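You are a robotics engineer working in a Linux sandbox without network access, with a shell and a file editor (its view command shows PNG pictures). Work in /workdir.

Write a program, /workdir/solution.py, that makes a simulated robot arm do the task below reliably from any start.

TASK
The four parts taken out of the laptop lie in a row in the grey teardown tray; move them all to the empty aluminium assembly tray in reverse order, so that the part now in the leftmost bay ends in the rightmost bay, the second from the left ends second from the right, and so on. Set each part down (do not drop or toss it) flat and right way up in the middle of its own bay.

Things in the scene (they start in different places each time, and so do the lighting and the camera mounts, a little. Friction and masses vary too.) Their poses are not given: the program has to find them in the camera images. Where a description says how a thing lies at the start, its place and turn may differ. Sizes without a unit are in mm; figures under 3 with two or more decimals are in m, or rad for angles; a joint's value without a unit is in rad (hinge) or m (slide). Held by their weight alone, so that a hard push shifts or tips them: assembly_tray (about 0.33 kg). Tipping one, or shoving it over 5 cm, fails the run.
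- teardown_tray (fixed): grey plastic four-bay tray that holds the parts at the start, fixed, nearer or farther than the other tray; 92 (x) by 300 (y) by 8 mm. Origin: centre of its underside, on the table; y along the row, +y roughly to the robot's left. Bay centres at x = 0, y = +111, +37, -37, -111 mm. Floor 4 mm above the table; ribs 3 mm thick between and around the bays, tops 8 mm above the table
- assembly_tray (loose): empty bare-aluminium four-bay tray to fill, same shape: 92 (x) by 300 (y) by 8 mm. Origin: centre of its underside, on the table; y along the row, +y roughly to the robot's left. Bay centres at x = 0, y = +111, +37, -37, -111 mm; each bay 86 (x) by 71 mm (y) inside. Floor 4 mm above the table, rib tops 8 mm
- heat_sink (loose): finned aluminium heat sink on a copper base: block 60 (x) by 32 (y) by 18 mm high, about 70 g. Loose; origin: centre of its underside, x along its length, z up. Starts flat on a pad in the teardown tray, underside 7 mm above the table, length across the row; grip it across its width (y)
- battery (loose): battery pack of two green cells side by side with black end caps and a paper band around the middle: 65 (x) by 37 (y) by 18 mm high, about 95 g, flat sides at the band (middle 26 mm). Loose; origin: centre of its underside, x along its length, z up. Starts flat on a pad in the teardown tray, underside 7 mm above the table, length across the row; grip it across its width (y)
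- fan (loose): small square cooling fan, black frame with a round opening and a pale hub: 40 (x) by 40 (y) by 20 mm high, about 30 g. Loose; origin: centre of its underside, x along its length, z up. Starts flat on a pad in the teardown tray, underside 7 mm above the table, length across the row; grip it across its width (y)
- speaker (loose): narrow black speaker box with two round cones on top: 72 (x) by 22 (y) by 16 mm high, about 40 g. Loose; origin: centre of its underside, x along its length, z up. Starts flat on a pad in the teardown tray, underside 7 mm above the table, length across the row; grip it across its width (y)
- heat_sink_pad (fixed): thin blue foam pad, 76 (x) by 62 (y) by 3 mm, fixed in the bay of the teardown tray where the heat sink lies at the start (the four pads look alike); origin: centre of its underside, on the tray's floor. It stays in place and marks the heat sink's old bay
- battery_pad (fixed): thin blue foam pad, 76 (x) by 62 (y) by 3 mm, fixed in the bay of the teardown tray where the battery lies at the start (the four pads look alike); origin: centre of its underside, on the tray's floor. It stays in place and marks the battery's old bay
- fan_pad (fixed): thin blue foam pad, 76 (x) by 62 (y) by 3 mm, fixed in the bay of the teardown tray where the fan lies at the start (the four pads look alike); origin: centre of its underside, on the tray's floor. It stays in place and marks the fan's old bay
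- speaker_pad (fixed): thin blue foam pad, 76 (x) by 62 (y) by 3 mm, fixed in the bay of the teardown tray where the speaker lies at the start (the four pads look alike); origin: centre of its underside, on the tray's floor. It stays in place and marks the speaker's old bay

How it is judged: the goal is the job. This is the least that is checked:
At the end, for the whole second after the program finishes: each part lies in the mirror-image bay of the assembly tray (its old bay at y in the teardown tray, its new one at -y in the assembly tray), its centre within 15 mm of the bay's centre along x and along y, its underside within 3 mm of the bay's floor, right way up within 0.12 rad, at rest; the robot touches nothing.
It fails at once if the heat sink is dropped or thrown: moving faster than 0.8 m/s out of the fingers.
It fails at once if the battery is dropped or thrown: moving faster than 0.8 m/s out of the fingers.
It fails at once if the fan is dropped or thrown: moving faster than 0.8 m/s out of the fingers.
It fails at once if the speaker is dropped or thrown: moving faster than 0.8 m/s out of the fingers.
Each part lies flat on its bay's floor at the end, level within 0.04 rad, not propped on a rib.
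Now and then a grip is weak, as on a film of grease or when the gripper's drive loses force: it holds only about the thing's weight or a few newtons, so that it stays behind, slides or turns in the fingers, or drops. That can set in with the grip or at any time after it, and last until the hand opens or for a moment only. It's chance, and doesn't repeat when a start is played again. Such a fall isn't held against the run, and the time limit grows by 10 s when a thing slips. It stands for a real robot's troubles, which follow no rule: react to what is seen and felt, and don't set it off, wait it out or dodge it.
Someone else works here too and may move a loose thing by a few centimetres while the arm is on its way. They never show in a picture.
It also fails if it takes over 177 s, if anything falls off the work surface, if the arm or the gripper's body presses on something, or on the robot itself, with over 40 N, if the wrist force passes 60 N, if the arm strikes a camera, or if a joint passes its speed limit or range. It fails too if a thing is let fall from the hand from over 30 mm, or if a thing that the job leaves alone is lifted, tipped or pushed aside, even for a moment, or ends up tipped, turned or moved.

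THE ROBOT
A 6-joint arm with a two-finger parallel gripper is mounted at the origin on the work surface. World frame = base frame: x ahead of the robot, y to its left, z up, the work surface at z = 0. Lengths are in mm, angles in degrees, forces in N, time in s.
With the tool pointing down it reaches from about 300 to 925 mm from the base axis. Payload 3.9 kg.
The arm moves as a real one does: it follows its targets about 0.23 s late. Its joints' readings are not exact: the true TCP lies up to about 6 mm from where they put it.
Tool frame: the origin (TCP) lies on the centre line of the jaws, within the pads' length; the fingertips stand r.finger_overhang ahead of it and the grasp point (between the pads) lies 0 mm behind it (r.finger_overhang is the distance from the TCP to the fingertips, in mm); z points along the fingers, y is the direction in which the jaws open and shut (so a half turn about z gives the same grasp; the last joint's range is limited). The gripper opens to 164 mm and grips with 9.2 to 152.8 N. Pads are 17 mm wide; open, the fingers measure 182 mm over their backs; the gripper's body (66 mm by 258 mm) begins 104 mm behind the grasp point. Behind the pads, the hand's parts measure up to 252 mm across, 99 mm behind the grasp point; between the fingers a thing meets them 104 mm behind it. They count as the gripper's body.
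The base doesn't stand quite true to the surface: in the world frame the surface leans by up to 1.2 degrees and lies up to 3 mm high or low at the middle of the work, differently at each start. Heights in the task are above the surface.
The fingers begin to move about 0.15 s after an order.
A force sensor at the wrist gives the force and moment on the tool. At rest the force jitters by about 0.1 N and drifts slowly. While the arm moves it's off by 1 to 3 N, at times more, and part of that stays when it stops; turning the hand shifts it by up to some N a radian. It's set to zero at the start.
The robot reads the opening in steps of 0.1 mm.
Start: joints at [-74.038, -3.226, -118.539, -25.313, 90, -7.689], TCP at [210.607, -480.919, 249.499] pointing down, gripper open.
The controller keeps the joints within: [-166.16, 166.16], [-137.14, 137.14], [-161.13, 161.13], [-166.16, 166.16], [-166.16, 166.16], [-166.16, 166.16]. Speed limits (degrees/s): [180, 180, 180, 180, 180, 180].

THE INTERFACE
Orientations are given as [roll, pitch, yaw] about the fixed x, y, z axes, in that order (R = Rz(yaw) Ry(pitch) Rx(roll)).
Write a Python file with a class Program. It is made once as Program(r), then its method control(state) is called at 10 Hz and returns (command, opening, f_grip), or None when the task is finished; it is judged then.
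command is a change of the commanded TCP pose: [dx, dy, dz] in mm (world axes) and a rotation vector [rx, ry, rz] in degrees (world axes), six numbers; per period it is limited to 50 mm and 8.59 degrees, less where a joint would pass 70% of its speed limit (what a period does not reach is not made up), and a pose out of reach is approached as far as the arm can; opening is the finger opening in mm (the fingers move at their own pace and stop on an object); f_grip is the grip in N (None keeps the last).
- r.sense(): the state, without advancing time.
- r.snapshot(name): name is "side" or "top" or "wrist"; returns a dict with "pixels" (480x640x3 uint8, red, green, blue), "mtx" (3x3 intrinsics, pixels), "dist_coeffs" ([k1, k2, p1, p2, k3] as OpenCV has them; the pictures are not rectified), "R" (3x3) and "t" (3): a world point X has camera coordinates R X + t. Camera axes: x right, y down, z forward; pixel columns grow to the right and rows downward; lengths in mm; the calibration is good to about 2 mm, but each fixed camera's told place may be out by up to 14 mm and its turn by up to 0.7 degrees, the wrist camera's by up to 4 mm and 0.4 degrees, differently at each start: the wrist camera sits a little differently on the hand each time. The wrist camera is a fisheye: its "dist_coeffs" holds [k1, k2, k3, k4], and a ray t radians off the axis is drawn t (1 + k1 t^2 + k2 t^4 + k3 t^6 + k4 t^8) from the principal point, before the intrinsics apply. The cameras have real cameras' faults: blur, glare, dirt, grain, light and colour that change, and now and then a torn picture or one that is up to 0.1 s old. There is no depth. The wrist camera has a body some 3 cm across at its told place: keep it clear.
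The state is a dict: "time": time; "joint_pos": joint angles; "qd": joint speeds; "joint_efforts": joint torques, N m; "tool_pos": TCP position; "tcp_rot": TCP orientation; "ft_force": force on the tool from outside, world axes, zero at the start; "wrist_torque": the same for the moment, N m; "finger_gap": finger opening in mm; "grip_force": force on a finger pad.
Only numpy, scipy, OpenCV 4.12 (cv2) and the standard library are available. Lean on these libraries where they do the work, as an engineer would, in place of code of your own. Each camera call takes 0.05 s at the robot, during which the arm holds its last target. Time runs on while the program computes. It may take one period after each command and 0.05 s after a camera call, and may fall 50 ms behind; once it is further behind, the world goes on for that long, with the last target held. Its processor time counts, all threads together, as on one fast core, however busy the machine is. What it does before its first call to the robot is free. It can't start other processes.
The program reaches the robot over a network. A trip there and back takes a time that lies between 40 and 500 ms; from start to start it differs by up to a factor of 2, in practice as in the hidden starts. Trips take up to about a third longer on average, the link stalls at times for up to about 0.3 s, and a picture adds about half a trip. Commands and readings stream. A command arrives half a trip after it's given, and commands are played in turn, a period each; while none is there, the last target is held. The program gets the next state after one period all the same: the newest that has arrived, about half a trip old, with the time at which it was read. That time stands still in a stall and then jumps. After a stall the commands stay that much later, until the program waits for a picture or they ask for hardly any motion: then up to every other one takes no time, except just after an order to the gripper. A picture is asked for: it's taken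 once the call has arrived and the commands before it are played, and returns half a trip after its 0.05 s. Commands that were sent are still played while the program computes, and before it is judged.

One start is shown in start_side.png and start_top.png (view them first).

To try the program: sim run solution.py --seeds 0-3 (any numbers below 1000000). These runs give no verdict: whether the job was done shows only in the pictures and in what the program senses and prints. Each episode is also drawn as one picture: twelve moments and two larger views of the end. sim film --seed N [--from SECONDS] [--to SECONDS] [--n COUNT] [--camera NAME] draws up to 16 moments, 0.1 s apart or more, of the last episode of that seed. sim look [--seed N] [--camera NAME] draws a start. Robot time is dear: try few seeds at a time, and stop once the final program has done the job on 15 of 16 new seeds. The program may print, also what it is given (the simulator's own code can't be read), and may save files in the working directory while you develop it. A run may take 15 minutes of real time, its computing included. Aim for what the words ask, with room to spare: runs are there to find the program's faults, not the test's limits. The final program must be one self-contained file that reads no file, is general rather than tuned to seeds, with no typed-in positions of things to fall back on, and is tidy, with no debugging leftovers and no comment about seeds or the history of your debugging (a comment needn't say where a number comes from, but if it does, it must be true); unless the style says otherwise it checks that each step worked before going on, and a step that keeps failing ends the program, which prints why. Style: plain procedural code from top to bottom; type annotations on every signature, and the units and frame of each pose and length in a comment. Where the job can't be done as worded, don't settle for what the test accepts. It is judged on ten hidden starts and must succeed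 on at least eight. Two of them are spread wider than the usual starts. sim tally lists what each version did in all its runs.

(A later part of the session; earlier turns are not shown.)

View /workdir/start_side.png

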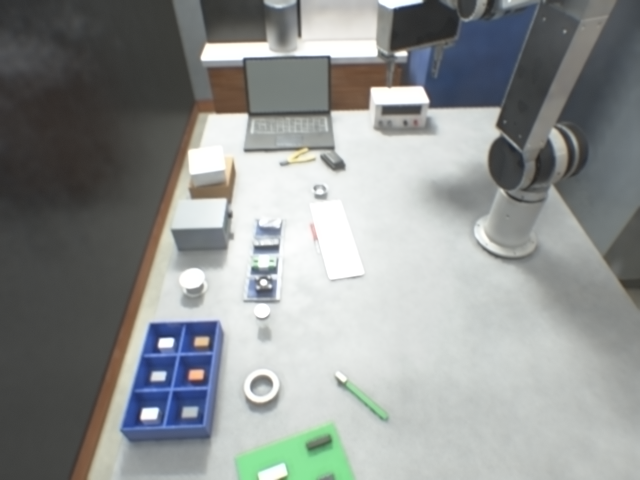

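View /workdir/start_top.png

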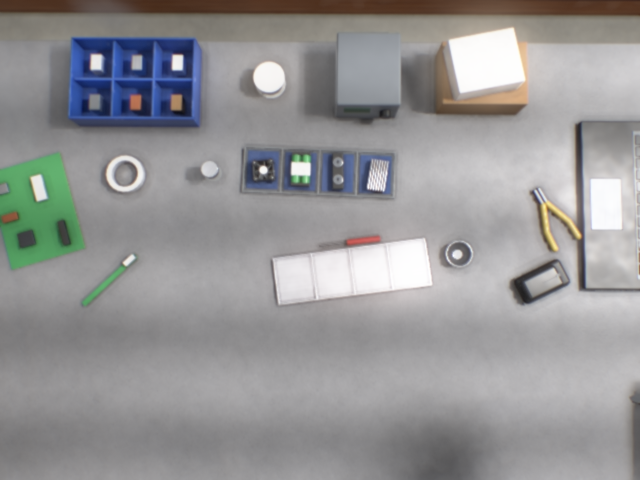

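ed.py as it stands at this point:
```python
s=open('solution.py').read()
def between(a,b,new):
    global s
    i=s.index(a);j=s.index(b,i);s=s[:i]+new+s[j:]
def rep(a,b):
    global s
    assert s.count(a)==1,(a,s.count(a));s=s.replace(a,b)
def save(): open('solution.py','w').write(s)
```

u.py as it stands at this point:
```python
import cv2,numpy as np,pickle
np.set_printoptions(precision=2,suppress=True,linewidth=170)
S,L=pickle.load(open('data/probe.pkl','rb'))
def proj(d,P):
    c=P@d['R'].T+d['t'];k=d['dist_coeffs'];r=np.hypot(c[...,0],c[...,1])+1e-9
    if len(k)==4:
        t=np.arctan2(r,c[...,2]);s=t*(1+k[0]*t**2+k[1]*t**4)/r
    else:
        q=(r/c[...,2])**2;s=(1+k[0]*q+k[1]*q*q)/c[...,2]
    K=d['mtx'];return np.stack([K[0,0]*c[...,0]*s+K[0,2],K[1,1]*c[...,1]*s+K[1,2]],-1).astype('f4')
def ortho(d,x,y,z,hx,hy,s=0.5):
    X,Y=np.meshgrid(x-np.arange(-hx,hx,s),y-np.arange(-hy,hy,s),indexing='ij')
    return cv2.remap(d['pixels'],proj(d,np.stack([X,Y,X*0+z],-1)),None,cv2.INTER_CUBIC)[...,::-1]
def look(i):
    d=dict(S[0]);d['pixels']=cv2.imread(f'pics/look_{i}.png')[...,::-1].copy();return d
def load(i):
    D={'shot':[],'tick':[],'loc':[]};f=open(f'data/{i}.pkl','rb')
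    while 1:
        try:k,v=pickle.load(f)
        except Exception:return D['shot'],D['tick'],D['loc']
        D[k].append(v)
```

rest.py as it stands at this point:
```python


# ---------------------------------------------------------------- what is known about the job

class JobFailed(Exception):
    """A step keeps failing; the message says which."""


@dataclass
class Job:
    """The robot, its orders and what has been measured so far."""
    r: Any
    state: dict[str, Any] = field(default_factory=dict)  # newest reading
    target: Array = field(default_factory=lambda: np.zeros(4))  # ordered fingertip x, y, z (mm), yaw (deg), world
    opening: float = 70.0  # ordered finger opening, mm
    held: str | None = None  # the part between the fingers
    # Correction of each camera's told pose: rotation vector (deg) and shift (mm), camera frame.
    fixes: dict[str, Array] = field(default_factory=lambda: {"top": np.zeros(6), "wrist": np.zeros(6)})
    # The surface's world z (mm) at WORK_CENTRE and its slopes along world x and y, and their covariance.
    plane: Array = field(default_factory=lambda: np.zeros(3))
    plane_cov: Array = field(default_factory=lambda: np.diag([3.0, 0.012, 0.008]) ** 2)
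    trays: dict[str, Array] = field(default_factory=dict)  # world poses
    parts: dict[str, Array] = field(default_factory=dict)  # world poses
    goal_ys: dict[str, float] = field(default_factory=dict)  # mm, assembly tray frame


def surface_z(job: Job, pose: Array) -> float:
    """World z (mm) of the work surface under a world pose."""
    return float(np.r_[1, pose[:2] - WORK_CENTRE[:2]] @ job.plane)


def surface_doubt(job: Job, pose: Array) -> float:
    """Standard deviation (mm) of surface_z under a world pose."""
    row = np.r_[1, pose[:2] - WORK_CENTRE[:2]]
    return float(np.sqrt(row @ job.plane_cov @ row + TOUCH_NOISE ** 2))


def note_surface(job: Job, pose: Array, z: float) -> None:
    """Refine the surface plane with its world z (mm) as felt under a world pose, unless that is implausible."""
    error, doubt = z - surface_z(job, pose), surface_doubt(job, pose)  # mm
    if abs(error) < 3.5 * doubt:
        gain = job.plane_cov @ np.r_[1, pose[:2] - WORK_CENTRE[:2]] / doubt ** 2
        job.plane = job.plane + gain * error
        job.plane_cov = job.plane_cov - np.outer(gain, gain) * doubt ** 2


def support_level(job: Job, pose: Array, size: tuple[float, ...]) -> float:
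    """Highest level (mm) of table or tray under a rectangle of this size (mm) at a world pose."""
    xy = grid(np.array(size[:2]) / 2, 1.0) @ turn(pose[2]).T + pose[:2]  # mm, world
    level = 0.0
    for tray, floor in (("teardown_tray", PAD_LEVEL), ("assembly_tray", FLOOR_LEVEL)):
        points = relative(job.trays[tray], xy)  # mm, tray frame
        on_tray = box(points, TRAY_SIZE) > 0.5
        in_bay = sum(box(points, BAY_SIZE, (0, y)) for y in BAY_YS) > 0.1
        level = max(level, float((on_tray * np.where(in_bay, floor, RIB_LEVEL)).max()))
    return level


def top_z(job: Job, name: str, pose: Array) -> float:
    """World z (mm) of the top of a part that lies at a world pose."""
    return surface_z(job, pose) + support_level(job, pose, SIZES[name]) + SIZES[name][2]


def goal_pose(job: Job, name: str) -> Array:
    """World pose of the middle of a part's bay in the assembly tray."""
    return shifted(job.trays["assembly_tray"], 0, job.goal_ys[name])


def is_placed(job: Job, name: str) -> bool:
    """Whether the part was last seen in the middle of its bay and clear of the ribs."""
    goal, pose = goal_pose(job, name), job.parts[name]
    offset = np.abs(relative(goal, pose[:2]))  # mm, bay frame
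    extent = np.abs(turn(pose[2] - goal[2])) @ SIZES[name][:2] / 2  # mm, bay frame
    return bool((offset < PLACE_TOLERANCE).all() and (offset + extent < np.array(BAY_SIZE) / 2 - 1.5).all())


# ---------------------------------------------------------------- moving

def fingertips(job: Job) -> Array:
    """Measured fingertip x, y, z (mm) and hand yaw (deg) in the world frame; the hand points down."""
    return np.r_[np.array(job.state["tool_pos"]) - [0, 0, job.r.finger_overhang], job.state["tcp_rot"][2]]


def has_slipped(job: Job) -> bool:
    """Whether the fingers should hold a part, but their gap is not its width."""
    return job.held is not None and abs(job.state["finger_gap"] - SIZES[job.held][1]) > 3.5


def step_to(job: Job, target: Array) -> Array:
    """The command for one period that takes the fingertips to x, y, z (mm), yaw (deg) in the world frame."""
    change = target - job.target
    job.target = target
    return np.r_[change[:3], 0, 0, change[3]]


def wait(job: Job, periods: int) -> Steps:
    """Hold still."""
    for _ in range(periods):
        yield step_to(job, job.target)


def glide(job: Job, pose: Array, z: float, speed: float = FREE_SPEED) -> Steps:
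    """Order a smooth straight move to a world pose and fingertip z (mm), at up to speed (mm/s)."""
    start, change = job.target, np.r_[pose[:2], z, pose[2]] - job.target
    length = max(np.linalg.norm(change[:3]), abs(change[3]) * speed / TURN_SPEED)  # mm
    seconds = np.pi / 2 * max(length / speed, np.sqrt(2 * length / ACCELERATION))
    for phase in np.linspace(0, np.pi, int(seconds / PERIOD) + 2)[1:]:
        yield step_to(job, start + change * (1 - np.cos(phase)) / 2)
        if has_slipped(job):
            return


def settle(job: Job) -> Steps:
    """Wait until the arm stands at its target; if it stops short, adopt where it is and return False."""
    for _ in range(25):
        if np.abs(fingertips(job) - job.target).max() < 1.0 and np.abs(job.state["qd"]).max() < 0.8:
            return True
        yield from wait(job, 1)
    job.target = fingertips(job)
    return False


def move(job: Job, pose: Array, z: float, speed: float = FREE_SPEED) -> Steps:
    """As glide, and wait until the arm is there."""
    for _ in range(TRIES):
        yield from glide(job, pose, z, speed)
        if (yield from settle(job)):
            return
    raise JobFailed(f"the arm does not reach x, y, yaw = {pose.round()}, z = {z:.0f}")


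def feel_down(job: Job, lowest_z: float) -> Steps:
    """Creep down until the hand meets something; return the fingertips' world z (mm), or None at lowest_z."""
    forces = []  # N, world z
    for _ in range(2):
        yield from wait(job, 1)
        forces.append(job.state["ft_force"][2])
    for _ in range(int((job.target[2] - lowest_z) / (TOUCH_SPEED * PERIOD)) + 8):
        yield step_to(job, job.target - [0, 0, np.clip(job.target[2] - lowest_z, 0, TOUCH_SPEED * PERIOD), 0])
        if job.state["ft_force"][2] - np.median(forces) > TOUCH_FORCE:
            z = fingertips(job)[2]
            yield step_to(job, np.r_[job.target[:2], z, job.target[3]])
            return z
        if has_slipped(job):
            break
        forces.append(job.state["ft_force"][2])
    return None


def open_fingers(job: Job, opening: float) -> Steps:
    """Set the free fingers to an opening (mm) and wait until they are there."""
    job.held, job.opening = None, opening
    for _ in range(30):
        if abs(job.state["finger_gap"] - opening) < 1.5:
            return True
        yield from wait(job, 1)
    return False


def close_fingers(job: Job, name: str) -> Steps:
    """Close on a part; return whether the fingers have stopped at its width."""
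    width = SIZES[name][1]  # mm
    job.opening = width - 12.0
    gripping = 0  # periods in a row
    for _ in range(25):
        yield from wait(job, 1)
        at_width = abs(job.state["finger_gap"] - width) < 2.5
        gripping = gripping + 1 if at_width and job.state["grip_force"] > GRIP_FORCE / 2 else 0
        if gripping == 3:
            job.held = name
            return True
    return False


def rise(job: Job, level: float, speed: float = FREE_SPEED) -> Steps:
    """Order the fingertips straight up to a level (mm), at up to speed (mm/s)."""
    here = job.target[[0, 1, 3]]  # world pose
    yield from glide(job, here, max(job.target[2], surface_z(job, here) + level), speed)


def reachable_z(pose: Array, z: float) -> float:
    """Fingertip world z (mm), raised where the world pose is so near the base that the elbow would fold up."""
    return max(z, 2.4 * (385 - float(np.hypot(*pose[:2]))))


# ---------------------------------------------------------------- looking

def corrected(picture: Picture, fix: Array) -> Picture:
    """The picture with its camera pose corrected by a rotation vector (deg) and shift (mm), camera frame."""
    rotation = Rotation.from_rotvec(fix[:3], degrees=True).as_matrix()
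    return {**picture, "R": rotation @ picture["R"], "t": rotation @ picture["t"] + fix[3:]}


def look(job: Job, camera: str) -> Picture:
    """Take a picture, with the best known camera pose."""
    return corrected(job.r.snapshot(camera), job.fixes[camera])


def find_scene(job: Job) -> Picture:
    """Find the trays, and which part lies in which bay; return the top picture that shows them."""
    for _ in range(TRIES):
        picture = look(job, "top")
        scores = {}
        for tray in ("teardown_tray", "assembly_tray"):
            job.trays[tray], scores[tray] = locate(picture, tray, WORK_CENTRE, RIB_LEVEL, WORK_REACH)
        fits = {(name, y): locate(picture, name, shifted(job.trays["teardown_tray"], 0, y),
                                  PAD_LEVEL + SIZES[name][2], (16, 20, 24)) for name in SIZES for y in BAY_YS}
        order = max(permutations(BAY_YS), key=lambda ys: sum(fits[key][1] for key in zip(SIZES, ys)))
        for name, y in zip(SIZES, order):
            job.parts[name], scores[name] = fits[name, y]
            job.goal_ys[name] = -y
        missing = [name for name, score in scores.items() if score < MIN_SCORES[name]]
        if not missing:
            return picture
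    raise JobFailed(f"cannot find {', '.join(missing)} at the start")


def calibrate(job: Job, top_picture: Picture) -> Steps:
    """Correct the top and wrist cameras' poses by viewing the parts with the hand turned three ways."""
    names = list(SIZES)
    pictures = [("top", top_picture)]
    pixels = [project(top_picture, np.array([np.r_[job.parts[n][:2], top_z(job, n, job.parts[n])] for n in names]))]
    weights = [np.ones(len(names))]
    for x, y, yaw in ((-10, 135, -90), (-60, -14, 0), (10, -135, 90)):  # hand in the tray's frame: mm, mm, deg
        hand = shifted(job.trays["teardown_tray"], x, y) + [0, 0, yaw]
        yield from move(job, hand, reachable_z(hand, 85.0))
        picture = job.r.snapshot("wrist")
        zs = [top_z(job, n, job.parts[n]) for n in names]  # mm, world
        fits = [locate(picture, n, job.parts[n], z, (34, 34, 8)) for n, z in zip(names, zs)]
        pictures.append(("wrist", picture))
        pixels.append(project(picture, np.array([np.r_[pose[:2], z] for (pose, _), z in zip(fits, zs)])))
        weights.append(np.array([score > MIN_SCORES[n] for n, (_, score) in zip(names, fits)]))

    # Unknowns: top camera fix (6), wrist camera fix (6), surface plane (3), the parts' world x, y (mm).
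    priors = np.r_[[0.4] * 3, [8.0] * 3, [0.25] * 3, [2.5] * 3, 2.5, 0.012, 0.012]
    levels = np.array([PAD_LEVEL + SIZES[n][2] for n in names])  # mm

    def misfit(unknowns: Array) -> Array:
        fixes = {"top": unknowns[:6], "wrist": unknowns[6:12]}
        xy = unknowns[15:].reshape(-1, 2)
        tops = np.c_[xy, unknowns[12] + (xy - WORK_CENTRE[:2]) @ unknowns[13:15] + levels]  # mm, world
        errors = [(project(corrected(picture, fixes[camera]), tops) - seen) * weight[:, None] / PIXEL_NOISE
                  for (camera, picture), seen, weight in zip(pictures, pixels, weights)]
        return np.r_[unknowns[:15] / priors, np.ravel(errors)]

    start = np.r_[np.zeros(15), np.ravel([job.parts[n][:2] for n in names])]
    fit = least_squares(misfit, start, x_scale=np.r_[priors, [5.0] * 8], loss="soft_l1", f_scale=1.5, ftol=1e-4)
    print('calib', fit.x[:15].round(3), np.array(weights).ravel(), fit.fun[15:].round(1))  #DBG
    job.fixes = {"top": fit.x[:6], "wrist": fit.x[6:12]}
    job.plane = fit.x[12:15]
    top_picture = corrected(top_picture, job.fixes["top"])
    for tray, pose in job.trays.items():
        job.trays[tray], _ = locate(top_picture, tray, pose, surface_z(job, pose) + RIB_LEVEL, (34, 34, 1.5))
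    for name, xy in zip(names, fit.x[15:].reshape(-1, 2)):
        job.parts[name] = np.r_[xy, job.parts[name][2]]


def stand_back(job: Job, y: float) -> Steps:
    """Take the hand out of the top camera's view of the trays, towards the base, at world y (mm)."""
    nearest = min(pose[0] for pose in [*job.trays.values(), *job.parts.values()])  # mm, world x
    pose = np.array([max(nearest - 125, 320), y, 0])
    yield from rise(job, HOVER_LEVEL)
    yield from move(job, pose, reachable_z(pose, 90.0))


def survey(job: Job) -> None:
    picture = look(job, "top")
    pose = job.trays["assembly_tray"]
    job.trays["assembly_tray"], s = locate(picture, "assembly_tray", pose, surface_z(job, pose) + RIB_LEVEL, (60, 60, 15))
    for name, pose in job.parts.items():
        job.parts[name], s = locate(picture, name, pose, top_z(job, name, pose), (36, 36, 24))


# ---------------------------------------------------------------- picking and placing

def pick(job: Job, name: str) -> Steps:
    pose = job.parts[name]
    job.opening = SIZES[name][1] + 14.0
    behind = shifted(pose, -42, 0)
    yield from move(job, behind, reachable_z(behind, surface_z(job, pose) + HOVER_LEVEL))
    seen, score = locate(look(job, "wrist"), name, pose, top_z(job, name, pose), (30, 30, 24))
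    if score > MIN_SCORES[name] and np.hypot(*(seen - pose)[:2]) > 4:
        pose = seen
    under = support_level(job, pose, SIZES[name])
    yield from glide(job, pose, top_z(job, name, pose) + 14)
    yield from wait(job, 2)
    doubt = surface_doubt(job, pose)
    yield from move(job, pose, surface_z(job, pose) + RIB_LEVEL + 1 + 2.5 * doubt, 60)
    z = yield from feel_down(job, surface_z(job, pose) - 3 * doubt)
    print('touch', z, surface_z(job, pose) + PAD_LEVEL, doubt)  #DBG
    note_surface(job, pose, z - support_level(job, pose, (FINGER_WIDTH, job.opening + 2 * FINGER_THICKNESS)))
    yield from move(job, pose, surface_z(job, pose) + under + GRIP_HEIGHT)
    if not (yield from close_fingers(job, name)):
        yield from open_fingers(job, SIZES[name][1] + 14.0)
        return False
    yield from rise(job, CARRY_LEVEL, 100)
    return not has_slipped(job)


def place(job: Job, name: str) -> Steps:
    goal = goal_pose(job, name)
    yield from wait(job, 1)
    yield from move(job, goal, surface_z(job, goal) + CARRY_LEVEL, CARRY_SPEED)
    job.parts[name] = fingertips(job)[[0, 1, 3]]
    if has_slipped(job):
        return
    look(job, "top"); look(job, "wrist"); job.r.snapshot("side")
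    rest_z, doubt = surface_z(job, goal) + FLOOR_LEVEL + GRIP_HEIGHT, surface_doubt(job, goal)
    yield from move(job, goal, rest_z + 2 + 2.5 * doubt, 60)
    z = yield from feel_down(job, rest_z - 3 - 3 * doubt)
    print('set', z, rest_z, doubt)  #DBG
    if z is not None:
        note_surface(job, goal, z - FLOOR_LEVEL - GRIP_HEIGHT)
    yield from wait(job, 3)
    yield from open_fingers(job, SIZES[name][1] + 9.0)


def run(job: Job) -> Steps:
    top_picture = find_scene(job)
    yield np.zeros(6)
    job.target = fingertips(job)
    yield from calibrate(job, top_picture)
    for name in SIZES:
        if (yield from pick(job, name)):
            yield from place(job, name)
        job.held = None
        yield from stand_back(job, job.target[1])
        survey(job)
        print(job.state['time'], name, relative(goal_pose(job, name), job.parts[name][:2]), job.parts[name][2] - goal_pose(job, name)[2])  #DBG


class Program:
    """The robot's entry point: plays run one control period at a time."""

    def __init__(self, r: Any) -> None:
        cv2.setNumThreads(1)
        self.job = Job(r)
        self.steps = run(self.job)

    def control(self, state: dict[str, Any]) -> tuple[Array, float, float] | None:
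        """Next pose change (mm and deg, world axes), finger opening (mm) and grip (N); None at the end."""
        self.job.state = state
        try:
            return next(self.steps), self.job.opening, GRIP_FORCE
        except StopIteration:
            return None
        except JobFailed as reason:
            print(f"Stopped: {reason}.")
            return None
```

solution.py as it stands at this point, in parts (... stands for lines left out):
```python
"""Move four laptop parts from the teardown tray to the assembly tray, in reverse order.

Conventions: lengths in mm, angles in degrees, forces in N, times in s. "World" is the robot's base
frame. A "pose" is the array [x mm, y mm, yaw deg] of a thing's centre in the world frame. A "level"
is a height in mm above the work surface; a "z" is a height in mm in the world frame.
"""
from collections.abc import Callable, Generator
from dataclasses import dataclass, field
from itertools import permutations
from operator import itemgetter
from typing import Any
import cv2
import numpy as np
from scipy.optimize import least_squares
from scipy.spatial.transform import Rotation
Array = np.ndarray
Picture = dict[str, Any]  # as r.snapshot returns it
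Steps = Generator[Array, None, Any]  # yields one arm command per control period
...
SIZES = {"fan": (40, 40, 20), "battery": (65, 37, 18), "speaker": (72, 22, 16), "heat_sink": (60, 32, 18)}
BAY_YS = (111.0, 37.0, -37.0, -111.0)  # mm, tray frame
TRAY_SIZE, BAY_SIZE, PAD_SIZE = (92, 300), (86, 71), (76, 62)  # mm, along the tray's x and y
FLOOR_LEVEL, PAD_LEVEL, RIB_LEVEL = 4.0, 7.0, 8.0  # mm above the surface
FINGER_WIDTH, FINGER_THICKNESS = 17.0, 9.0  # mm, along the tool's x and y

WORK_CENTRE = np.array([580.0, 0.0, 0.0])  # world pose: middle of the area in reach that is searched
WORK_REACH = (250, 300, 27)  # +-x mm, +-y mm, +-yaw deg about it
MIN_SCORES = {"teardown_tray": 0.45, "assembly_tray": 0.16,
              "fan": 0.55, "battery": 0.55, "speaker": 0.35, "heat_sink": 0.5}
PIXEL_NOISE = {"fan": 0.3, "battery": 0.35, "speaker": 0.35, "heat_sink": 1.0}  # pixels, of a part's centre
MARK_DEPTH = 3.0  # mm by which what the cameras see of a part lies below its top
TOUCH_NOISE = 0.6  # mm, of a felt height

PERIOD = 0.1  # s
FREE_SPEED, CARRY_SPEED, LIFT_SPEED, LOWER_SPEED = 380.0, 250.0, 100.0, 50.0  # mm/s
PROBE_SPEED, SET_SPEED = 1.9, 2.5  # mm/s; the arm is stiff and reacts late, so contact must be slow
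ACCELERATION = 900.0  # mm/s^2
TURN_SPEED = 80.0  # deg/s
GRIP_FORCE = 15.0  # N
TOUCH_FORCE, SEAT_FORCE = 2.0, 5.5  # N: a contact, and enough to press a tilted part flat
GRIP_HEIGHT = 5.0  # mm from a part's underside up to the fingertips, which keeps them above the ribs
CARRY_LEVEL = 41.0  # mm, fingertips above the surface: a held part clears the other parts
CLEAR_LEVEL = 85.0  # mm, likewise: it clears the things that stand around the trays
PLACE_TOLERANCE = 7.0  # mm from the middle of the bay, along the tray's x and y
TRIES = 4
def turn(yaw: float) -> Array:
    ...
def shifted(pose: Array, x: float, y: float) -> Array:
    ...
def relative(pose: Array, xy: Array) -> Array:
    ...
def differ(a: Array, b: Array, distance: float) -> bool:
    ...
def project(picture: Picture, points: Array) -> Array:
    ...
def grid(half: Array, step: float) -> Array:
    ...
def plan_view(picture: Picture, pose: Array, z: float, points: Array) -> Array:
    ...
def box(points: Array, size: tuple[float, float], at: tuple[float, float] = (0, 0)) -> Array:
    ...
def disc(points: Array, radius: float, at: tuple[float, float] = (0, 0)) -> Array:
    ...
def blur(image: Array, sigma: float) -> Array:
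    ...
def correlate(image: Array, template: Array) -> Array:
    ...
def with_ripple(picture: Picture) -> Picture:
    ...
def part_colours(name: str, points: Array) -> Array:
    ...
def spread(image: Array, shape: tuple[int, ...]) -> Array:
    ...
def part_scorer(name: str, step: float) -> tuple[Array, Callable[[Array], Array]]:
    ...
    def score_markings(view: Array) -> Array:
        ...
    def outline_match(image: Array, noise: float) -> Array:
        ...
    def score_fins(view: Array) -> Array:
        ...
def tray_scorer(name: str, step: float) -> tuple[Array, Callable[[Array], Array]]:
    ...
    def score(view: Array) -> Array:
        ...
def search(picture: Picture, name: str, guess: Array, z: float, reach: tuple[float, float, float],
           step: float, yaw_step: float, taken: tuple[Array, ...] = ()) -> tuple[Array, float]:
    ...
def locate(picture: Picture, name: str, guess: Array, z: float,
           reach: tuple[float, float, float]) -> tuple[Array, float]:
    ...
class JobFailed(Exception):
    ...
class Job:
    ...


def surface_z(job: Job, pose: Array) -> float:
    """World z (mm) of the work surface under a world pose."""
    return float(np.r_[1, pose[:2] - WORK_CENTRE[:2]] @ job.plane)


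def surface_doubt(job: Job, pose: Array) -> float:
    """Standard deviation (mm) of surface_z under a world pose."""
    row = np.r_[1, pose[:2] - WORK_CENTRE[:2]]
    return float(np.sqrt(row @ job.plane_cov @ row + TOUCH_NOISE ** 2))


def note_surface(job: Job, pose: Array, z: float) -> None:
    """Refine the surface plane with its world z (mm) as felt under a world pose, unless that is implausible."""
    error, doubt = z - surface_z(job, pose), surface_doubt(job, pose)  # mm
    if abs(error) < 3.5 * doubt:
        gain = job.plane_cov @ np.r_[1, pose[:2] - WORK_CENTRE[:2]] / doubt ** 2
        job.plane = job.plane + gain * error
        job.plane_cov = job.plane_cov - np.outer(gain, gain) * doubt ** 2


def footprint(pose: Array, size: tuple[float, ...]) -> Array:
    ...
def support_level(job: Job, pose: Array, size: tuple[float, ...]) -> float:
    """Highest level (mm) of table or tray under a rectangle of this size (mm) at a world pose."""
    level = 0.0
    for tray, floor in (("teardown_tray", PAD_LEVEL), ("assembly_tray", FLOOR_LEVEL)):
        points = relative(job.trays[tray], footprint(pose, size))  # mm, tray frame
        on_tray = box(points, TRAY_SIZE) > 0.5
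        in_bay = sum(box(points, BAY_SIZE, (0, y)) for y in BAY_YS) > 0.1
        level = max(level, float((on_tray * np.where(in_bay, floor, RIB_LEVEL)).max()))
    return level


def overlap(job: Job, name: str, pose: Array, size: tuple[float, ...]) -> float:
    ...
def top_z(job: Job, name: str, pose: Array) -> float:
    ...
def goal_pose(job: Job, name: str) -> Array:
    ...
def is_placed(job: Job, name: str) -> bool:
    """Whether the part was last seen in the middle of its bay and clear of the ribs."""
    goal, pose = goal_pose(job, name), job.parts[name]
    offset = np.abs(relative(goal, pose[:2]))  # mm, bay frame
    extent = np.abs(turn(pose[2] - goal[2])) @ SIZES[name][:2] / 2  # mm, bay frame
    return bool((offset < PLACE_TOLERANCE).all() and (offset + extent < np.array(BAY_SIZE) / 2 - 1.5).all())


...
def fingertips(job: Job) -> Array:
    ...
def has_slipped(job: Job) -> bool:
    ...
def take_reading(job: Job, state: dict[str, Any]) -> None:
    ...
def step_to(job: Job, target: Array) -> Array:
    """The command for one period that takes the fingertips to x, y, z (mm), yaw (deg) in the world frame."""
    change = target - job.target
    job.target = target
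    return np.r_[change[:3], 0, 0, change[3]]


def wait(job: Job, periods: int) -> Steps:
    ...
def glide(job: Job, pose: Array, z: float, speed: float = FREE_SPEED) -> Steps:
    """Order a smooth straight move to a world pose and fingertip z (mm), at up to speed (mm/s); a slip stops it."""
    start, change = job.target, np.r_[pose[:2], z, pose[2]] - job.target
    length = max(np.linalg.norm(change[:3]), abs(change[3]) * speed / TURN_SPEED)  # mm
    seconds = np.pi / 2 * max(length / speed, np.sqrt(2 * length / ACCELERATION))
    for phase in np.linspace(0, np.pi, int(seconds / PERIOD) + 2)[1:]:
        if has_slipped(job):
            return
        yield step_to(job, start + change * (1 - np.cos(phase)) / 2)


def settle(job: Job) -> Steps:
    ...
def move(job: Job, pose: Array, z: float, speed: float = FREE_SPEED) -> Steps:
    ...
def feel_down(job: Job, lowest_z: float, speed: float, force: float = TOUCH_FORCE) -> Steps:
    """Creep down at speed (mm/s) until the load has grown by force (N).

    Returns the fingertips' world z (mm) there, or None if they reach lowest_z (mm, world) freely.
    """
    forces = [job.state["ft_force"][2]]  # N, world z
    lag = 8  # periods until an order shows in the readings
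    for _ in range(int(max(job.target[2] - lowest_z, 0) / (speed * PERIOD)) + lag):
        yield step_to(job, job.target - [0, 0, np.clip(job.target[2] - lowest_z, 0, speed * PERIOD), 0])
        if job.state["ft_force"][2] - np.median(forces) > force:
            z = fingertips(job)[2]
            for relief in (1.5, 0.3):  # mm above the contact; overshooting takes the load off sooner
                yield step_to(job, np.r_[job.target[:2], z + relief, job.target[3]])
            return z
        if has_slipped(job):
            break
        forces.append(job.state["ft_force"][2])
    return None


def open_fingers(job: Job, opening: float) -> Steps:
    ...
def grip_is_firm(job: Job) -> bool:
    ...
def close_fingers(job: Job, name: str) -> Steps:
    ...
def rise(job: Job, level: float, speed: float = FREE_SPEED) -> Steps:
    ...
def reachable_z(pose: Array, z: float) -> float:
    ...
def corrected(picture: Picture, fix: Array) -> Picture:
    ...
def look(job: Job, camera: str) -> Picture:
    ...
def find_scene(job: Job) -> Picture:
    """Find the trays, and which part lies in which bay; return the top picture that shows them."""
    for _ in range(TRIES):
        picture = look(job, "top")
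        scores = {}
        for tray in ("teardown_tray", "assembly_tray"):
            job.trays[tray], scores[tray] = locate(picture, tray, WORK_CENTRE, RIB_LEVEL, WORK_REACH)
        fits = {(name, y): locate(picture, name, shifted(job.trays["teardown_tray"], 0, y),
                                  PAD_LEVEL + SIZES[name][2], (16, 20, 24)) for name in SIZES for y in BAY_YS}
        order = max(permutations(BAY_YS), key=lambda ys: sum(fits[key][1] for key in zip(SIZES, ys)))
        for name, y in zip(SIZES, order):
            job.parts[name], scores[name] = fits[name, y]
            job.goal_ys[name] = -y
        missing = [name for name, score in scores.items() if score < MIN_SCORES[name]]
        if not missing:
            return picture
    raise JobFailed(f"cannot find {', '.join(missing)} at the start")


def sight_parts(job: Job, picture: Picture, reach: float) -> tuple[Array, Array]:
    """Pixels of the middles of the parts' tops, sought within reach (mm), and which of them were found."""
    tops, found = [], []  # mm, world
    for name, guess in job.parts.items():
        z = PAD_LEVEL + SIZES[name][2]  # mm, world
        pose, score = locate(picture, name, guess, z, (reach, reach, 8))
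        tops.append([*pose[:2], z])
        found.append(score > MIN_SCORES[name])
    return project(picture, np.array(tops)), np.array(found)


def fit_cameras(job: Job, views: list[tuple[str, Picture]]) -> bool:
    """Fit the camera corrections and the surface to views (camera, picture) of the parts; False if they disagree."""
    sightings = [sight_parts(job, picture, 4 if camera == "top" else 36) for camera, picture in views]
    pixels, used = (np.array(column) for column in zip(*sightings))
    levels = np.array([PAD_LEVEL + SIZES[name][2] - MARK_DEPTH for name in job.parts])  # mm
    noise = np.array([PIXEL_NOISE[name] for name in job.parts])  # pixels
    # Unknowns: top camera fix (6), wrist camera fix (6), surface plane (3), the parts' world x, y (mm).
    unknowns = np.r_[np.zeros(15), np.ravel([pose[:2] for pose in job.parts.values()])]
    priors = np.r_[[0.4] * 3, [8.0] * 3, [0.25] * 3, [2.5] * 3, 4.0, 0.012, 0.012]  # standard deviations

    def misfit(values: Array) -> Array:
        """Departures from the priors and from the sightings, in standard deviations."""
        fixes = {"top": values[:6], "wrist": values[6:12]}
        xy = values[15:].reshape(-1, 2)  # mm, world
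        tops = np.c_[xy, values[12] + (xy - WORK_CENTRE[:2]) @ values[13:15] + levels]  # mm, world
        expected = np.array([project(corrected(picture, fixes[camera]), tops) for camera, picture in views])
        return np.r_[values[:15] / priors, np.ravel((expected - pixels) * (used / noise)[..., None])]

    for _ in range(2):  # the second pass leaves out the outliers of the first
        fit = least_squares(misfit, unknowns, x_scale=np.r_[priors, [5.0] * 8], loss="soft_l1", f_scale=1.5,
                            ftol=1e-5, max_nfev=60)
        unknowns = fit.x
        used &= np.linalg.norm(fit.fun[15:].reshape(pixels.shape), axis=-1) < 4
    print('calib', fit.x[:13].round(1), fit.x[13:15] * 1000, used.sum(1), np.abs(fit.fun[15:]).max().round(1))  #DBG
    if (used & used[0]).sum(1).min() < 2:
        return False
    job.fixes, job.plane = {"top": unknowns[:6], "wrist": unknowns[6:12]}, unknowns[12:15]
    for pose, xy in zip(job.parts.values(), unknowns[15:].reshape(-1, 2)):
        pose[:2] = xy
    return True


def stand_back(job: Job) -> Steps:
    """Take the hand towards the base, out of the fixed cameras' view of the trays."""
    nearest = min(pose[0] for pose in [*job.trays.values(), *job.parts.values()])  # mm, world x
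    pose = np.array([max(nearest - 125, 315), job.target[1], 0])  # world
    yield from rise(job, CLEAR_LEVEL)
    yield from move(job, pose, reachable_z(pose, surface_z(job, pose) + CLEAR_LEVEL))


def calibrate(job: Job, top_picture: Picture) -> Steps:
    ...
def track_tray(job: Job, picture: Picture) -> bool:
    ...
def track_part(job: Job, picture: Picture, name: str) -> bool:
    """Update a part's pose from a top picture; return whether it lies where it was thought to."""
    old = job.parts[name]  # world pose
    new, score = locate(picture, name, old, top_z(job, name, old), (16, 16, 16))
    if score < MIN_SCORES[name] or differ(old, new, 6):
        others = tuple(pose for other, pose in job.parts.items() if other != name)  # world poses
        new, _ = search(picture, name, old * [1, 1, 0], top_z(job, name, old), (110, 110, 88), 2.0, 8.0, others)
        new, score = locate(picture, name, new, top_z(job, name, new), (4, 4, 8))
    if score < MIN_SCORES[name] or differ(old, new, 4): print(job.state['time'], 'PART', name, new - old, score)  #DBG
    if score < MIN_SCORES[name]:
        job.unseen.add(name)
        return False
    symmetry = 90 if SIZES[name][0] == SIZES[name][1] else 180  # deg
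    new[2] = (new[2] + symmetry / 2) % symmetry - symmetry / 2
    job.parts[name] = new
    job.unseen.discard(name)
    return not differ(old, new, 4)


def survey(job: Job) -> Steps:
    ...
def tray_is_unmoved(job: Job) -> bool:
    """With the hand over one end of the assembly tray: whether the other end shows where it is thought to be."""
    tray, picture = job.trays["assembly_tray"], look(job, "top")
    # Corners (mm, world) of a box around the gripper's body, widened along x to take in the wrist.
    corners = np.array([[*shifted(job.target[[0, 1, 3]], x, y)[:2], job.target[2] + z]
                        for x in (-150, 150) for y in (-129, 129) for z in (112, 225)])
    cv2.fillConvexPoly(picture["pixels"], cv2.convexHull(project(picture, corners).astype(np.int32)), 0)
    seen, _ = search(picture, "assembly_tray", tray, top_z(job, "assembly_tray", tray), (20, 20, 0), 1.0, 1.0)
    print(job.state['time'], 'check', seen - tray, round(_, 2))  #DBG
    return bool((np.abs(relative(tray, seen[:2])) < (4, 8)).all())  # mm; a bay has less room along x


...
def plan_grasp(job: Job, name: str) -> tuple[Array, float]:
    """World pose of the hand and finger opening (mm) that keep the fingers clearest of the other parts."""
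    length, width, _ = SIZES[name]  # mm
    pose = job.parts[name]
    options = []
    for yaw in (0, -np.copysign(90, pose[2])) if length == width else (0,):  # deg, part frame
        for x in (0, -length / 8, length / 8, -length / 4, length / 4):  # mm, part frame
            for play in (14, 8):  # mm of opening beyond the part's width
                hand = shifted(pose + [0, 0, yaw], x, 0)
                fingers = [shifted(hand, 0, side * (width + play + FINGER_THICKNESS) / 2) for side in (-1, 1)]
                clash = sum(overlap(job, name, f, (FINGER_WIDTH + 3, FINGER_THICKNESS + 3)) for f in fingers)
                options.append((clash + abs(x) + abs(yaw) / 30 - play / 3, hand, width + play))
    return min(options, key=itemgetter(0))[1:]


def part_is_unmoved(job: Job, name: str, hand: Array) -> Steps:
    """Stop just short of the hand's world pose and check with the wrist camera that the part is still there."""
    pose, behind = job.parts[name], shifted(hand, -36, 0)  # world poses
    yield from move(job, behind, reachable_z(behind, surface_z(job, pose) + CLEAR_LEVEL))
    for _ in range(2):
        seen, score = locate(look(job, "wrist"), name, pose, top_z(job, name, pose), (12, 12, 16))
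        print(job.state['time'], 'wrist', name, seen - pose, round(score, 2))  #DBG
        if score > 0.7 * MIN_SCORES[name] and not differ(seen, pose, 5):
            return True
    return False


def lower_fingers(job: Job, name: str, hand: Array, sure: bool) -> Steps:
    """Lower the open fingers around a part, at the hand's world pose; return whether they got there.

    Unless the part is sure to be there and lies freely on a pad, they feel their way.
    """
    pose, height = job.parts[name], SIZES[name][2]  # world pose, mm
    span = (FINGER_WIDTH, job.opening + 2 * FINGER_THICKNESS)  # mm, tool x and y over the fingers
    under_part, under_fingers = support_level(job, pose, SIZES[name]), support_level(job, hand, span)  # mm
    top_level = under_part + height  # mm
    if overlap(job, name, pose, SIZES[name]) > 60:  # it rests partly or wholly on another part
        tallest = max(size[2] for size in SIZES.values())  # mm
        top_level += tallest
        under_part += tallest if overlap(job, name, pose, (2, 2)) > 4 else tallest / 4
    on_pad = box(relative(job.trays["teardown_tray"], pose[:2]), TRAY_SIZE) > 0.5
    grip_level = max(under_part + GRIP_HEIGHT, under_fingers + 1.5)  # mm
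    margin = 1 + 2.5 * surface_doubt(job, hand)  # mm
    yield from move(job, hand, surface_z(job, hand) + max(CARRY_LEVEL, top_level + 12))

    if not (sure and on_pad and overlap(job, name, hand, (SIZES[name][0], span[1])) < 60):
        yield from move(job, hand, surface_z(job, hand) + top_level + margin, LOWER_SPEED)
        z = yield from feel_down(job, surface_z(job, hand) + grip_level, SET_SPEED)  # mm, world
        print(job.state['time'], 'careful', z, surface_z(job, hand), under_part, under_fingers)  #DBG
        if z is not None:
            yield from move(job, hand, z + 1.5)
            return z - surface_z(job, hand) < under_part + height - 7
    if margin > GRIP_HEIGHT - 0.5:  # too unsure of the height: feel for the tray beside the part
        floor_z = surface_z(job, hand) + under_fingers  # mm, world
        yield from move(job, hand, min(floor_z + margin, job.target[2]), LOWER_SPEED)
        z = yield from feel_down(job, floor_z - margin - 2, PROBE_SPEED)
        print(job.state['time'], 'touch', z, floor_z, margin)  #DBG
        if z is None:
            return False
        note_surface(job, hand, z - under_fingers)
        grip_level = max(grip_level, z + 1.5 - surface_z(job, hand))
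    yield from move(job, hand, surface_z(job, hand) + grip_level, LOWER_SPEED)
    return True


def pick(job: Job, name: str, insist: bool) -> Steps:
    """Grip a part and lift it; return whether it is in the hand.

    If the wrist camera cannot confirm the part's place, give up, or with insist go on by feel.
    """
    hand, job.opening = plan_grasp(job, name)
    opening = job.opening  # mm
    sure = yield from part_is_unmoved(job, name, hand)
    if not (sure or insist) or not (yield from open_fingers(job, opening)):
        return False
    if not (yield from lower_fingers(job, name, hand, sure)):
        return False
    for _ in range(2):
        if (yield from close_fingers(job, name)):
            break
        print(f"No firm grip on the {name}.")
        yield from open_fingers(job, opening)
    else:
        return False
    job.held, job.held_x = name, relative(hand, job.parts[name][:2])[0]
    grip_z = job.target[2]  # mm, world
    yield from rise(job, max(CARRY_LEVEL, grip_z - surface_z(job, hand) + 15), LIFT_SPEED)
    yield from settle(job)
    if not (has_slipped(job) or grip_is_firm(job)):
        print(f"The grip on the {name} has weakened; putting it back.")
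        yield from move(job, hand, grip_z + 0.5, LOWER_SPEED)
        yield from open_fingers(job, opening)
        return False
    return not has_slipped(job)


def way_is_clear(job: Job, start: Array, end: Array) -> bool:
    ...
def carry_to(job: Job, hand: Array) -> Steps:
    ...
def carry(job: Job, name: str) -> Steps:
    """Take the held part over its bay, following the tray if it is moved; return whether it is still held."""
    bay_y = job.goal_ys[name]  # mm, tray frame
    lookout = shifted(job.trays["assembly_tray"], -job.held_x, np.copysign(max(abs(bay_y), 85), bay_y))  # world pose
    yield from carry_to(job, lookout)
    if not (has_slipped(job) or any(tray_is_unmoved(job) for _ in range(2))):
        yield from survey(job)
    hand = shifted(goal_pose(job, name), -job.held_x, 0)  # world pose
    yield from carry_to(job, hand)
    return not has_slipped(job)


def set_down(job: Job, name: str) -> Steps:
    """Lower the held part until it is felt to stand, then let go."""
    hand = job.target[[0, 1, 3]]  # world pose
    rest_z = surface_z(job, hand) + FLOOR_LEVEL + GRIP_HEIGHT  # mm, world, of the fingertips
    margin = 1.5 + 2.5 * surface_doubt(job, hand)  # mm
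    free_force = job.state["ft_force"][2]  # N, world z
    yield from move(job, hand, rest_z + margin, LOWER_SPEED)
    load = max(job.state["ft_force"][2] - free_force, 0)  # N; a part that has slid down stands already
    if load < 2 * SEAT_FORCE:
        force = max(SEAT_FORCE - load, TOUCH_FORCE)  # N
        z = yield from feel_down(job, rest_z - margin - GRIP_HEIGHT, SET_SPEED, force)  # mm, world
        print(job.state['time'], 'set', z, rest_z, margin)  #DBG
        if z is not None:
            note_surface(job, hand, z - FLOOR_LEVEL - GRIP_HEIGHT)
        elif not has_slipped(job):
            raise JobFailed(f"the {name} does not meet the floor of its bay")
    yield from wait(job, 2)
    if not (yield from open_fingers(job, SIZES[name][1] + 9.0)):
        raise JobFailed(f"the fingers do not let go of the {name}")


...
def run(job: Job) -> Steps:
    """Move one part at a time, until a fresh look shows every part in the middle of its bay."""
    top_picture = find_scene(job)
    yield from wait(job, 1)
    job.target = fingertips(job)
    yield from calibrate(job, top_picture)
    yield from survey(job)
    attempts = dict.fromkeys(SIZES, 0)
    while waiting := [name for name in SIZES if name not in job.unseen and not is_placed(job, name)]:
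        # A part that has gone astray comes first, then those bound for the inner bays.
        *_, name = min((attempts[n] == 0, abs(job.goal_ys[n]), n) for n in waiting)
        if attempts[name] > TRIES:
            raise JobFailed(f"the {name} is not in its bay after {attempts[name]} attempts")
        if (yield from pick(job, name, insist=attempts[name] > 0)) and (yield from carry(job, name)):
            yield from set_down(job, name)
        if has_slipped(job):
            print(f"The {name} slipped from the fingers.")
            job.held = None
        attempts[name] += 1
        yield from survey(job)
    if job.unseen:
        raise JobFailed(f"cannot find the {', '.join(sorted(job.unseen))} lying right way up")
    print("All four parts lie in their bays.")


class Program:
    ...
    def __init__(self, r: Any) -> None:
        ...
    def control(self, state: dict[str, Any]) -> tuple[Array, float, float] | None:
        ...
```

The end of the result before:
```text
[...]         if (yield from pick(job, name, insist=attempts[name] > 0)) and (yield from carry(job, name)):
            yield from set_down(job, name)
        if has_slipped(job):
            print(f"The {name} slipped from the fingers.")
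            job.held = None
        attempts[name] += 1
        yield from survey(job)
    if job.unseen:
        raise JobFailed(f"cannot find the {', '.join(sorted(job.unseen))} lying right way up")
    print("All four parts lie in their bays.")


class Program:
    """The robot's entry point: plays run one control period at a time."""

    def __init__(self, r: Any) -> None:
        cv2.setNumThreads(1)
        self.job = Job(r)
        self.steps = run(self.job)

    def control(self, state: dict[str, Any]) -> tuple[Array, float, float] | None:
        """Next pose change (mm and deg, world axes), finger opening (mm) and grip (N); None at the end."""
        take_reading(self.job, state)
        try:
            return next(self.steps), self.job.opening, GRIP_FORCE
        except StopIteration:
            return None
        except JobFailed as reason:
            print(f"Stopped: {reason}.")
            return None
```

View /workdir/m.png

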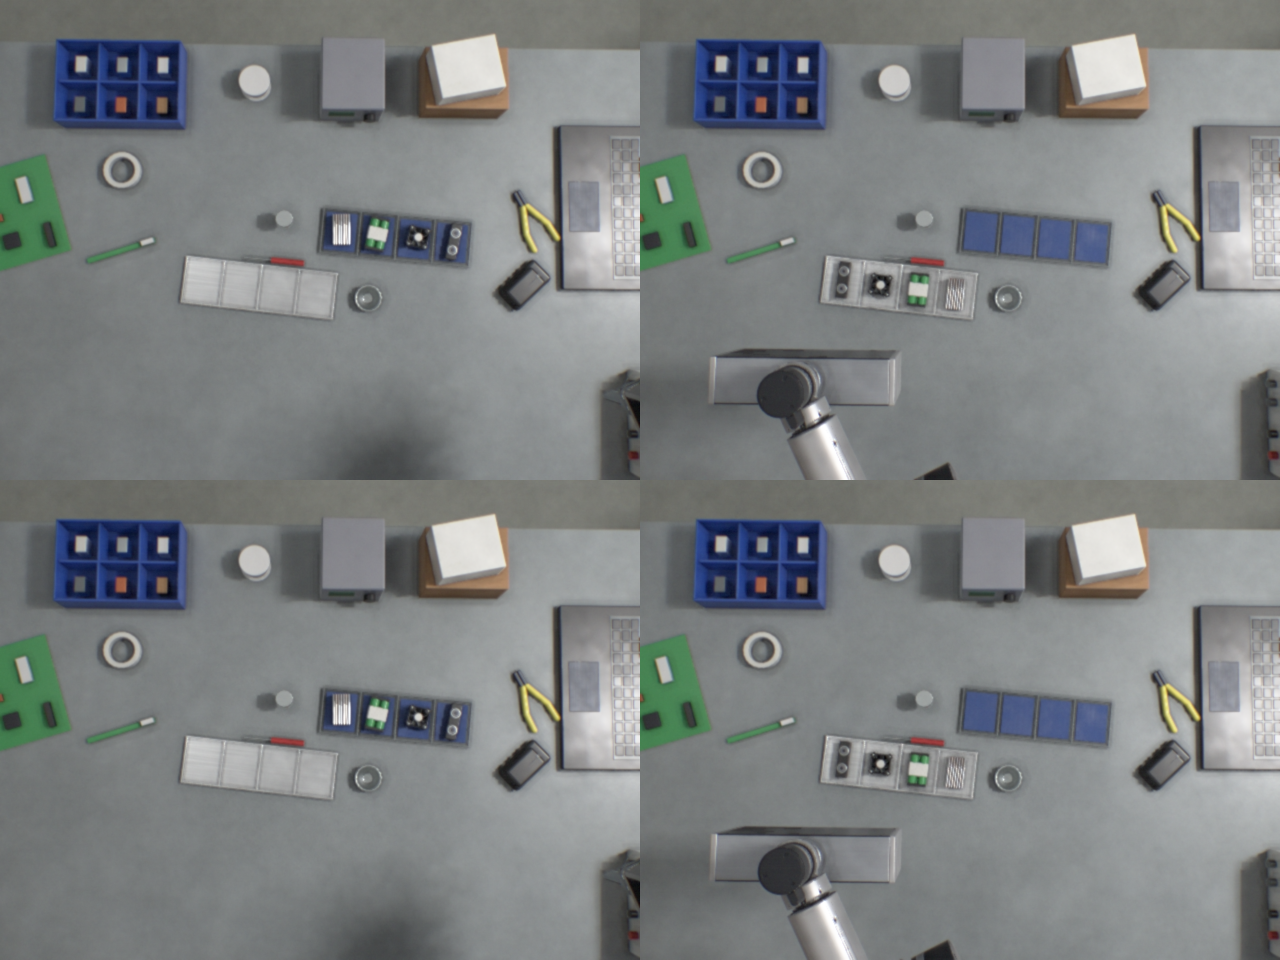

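```bash
cd /workdir; python3 - <<'E'
from ed import *
import ed
rep('TOUCH_NOISE = 0.6  # mm, of a felt height','TOUCH_NOISE, SEAT_NOISE = 0.6, 1.8  # mm, of a height felt with the fingertips and through a held part')
between('def note_surface','        gain = ','''def note_surface(job: Job, pose: Array, z: float, noise: float) -> None:
    """Refine the surface with its world z, give or take noise (mm), felt under a world pose, if plausible."""
    error, doubt = z - surface_z(job, pose), surface_doubt(job, pose, noise)  # mm
    if abs(error) < 3.5 * doubt:
''')
rep('''def surface_doubt(job: Job, pose: Array) -> float:
    """Standard deviation (mm) of surface_z under a world pose."""''','''def surface_doubt(job: Job, pose: Array, noise: float = TOUCH_NOISE) -> float:
    """Standard deviation (mm) about surface_z of a height felt with this noise (mm) under a world pose."""''')
rep('@ row + TOUCH_NOISE ** 2','@ row + noise ** 2')
rep('z - under_fingers)','z - under_fingers, TOUCH_NOISE)')
rep('z - FLOOR_LEVEL - GRIP_HEIGHT)','z - FLOOR_LEVEL - GRIP_HEIGHT, SEAT_NOISE)')
rep('PIXEL_NOISE = {','FAINT = 0.7  # share of its least score that is enough for a part that shows where it is expected\nPIXEL_NOISE = {')
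rep('0.7 * MIN_SCORES[name]','FAINT * MIN_SCORES[name]')
rep('found.append(score > MIN_SCORES[name])','found.append(score > FAINT * MIN_SCORES[name])')
rep('missing = [name for name, score in scores.items() if score < MIN_SCORES[name]]','missing = [n for n, score in scores.items() if score < MIN_SCORES[n] * (FAINT if n in SIZES else 1)]')
between('    if score < MIN_SCORES[name] or differ(old, new, 6)','    symmetry = ','''    if score < FAINT * MIN_SCORES[name] or differ(old, new, 5):
        others = tuple(pose for other, pose in job.parts.items() if other != name)  # world poses
        new, _ = search(picture, name, old * [1, 1, 0], top_z(job, name, old), (110, 110, 88), 2.0, 8.0, others)
        new, score = locate(picture, name, new, top_z(job, name, new), (4, 4, 8))
        print(job.state['time'], 'PART', name, new - old, score)  #DBG
        if score < MIN_SCORES[name]:
            job.unseen.add(name)
            return False
''')
rep('''    if (used & used[0]).sum(1).min() < 2:''','''    shared = (used[1:] & used[0]).sum(1)  # parts that each wrist view has in common with the top view
    if (shared >= 2).sum() < 2:''')
rep("out of the fixed cameras' view","out of the top camera's view")
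rep('lag = 8 ','lag = 9 ')
rep('''    print("All four parts lie in their bays.")''','''    worst = max(np.hypot(*(job.parts[name] - goal_pose(job, name))[:2]) for name in SIZES)  # mm
    print(f"All four parts lie in their bays, at most {worst:.1f} mm from the middle.")''')
rep('''for _ in range(2))):
        yield from survey(job)''','''for _ in range(2))):
        print("The assembly tray may have been moved; looking again.")
        yield from survey(job)''')
rep('''    if not (sure or insist) or not (yield from open_fingers(job, opening)):
        return False
    if not (yield from lower_fingers(job, name, hand, sure)):
        return False''','''    if not (sure or insist):
        print(f"The {name} may have been moved; looking again.")
        return False
    if not ((yield from open_fingers(job, opening)) and (yield from lower_fingers(job, name, hand, sure))):
        print(f"The fingers do not get around the {name}.")
        return False''')
rep('''    goal, pose = goal_pose(job, name), job.parts[name]
''','''    goal, pose = goal_pose(job, name), job.parts[name]  # world poses
''')
rep('''    pose = job.parts[name]
    options = []''','''    pose = job.parts[name]  # world
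    options = []''')
rep('''yaw], x, 0)
''','''yaw], x, 0)  # world pose, as are the fingers
''')
rep('''    level = 0.0
''','''    level = 0.0  # mm
''')
rep('''pose[2]] - job.target
''','''pose[2]] - job.target  # mm and deg, world
''')
rep('''    change = target - job.target
''','''    change = target - job.target  # mm and deg, world
''')
rep('''z = fingertips(job)[2]
''','''z = fingertips(job)[2]  # mm, world
''')
rep('''    tray, picture = job.trays["assembly_tray"], look(job, "top")''','''    tray = job.trays["assembly_tray"]  # world pose
    picture = look(job, "top")''')
rep('''Conventions:''','''The top camera finds the trays and parts, the wrist camera ties it to the arm, and heights are felt.
The job is the function run near the end; steps that take time are generators of arm commands.

Conventions:''')
open('dbg.py','w').write(ed.s)
ed.s=''.join(l for l in ed.s.splitlines(True) if '#DBG' not in l)
save()
from u import *
import solution as s
for k in (5,8,11,14):
  T=np.array([632,8,1.3]);print([round(s.locate(S[k],n,s.shifted(T,0,y),25,(20,20,16))[1],2) for n,y in zip(('battery','speaker','fan','heat_sink'),s.BAY_YS)])
E
awk 'length>120' solution.py; sed -n 1,55p solution.py; sim run solution.py --seeds 100-107
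```

```text
[0.41, 0.46, 0.39, 0.69]
[0.4, 0.46, 0.49, 0.8]
[0.38, 0.46, 0.77, 0.82]
[0.45, 0.5, 0.53, 0.72]
"""Move four laptop parts from the teardown tray to the assembly tray, in reverse order.

The top camera finds the trays and parts, the wrist camera ties it to the arm, and heights are felt.
The job is the function run near the end; steps that take time are generators of arm commands.

Conventions: lengths in mm, angles in degrees, forces in N, times in s. "World" is the robot's base
frame. A "pose" is the array [x mm, y mm, yaw deg] of a thing's centre in the world frame. A "level"
is a height in mm above the work surface; a "z" is a height in mm in the world frame.
"""
from collections.abc import Callable, Generator
from dataclasses import dataclass, field
from itertools import permutations
from operator import itemgetter
from typing import Any

import cv2
import numpy as np
from scipy.optimize import least_squares
from scipy.spatial.transform import Rotation

Array = np.ndarray
Picture = dict[str, Any]  # as r.snapshot returns it
Steps = Generator[Array, None, Any]  # yields one arm command per control period

# Length, width and height in mm, along the part's own x, y, z.
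SIZES = {"fan": (40, 40, 20), "battery": (65, 37, 18), "speaker": (72, 22, 16), "heat_sink": (60, 32, 18)}
BAY_YS = (111.0, 37.0, -37.0, -111.0)  # mm, tray frame
TRAY_SIZE, BAY_SIZE, PAD_SIZE = (92, 300), (86, 71), (76, 62)  # mm, along the tray's x and y
FLOOR_LEVEL, PAD_LEVEL, RIB_LEVEL = 4.0, 7.0, 8.0  # mm above the surface
FINGER_WIDTH, FINGER_THICKNESS = 17.0, 9.0  # mm, along the tool's x and y

WORK_CENTRE = np.array([580.0, 0.0, 0.0])  # world pose: middle of the area in reach that is searched
WORK_REACH = (250, 300, 27)  # +-x mm, +-y mm, +-yaw deg about it
MIN_SCORES = {"teardown_tray": 0.45, "assembly_tray": 0.16,
              "fan": 0.55, "battery": 0.55, "speaker": 0.35, "heat_sink": 0.5}
FAINT = 0.7  # share of its least score that is enough for a part that shows where it is expected
PIXEL_NOISE = {"fan": 0.3, "battery": 0.35, "speaker": 0.35, "heat_sink": 1.0}  # pixels, of a part's centre
MARK_DEPTH = 3.0  # mm by which what the cameras see of a part lies below its top
TOUCH_NOISE, SEAT_NOISE = 0.6, 1.8  # mm, of a height felt with the fingertips and through a held part

PERIOD = 0.1  # s
FREE_SPEED, CARRY_SPEED, LIFT_SPEED, LOWER_SPEED = 380.0, 250.0, 100.0, 50.0  # mm/s
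PROBE_SPEED, SET_SPEED = 1.9, 2.5  # mm/s; the arm is stiff and reacts late, so contact must be slow
ACCELERATION = 900.0  # mm/s^2
TURN_SPEED = 80.0  # deg/s
GRIP_FORCE = 15.0  # N
TOUCH_FORCE, SEAT_FORCE = 2.0, 5.5  # N: a contact, and enough to press a tilted part flat
GRIP_HEIGHT = 5.0  # mm from a part's underside up to the fingertips, which keeps them above the ribs
CARRY_LEVEL = 41.0  # mm, fingertips above the surface: a held part clears the other parts
CLEAR_LEVEL = 85.0  # mm, likewise: it clears the things that stand around the trays
PLACE_TOLERANCE = 7.0  # mm from the middle of the bay, along the tray's x and y
TRIES = 4


# ---------------------------------------------------------------- geometry
seed 100: ran (108.07 s, 5.15 s of it while the program computed)
  peaks (forces smoothed over 0.04 s; joint_speed as a share of its limit): {'wrist_N': 24.05, 'joint_speed': 0.51}
  printed:
    All four parts lie in their bays, at most 1.3 mm from the middle.
seed 101: ran (116.81 s, 5.23 s of it while the program computed)
  peaks (forces smoothed over 0.04 s; joint_speed as a share of its limit): {'wrist_N': 16.99, 'joint_speed': 0.48}
  printed:
    All four parts lie in their bays, at most 3.6 mm from the middle.
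seed 102: ran (119.88 s, 4.15 s of it while the program computed)
  peaks (forces smoothed over 0.04 s; joint_speed as a share of its limit): {'wrist_N': 32.06, 'joint_speed': 0.5}
  printed:
    No firm grip on the battery.
    Stopped: the arm does not reach x, y, yaw = [ 650. -106.    1.], z = 14.
seed 103: ran (114.17 s, 5.47 s of it while the program computed)
  peaks (forces smoothed over 0.04 s; joint_speed as a share of its limit): {'wrist_N': 17.69, 'joint_speed': 0.48}
  printed:
    All four parts lie in their bays, at most 1.4 mm from the middle.
seed 104: ran (107.3 s, 5.62 s of it while the program computed)
  peaks (forces smoothed over 0.04 s; joint_speed as a share of its limit): {'wrist_N': 28.33, 'joint_speed': 0.5}
  printed:
    All four parts lie in their bays, at most 1.8 mm from the middle.
seed 105: ran (110.72 s, 4.63 s of it while the program computed)
  peaks (forces smoothed over 0.04 s; joint_speed as a share of its limit): {'wrist_N': 20.71, 'joint_speed': 0.5}
  printed:
    All four parts lie in their bays, at most 1.4 mm from the middle.
seed 106: ran (117.7 s, 5.66 s of it while the program computed)
  peaks (forces smoothed over 0.04 s; joint_speed as a share of its limit): {'wrist_N': 26.46, 'joint_speed': 0.48}
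  printed:
    All four parts lie in their bays, at most 2.9 mm from the middle.
seed 107: ran (113.75 s, 6.61 s of it while the program computed)
  peaks (forces smoothed over 0.04 s; joint_speed as a share of its limit): {'wrist_N': 14.61, 'joint_speed': 0.51}
  printed:
    All four parts lie in their bays, at most 2.3 mm from the middle.
seed 100 drawn, picture: /workdir/pics/film_24_100.png
seed 101 drawn, picture: /workdir/pics/film_24_101.png
seed 102 drawn, picture: /workdir/pics/film_24_102.png
seed 103 drawn, picture: /workdir/pics/film_24_103.png
seed 104 drawn, picture: /workdir/pics/film_24_104.png
seed 105 drawn, picture: /workdir/pics/film_24_105.png
seed 106 drawn, picture: /workdir/pics/film_24_106.png
seed 107 drawn, picture: /workdir/pics/film_24_107.png
8 run
```

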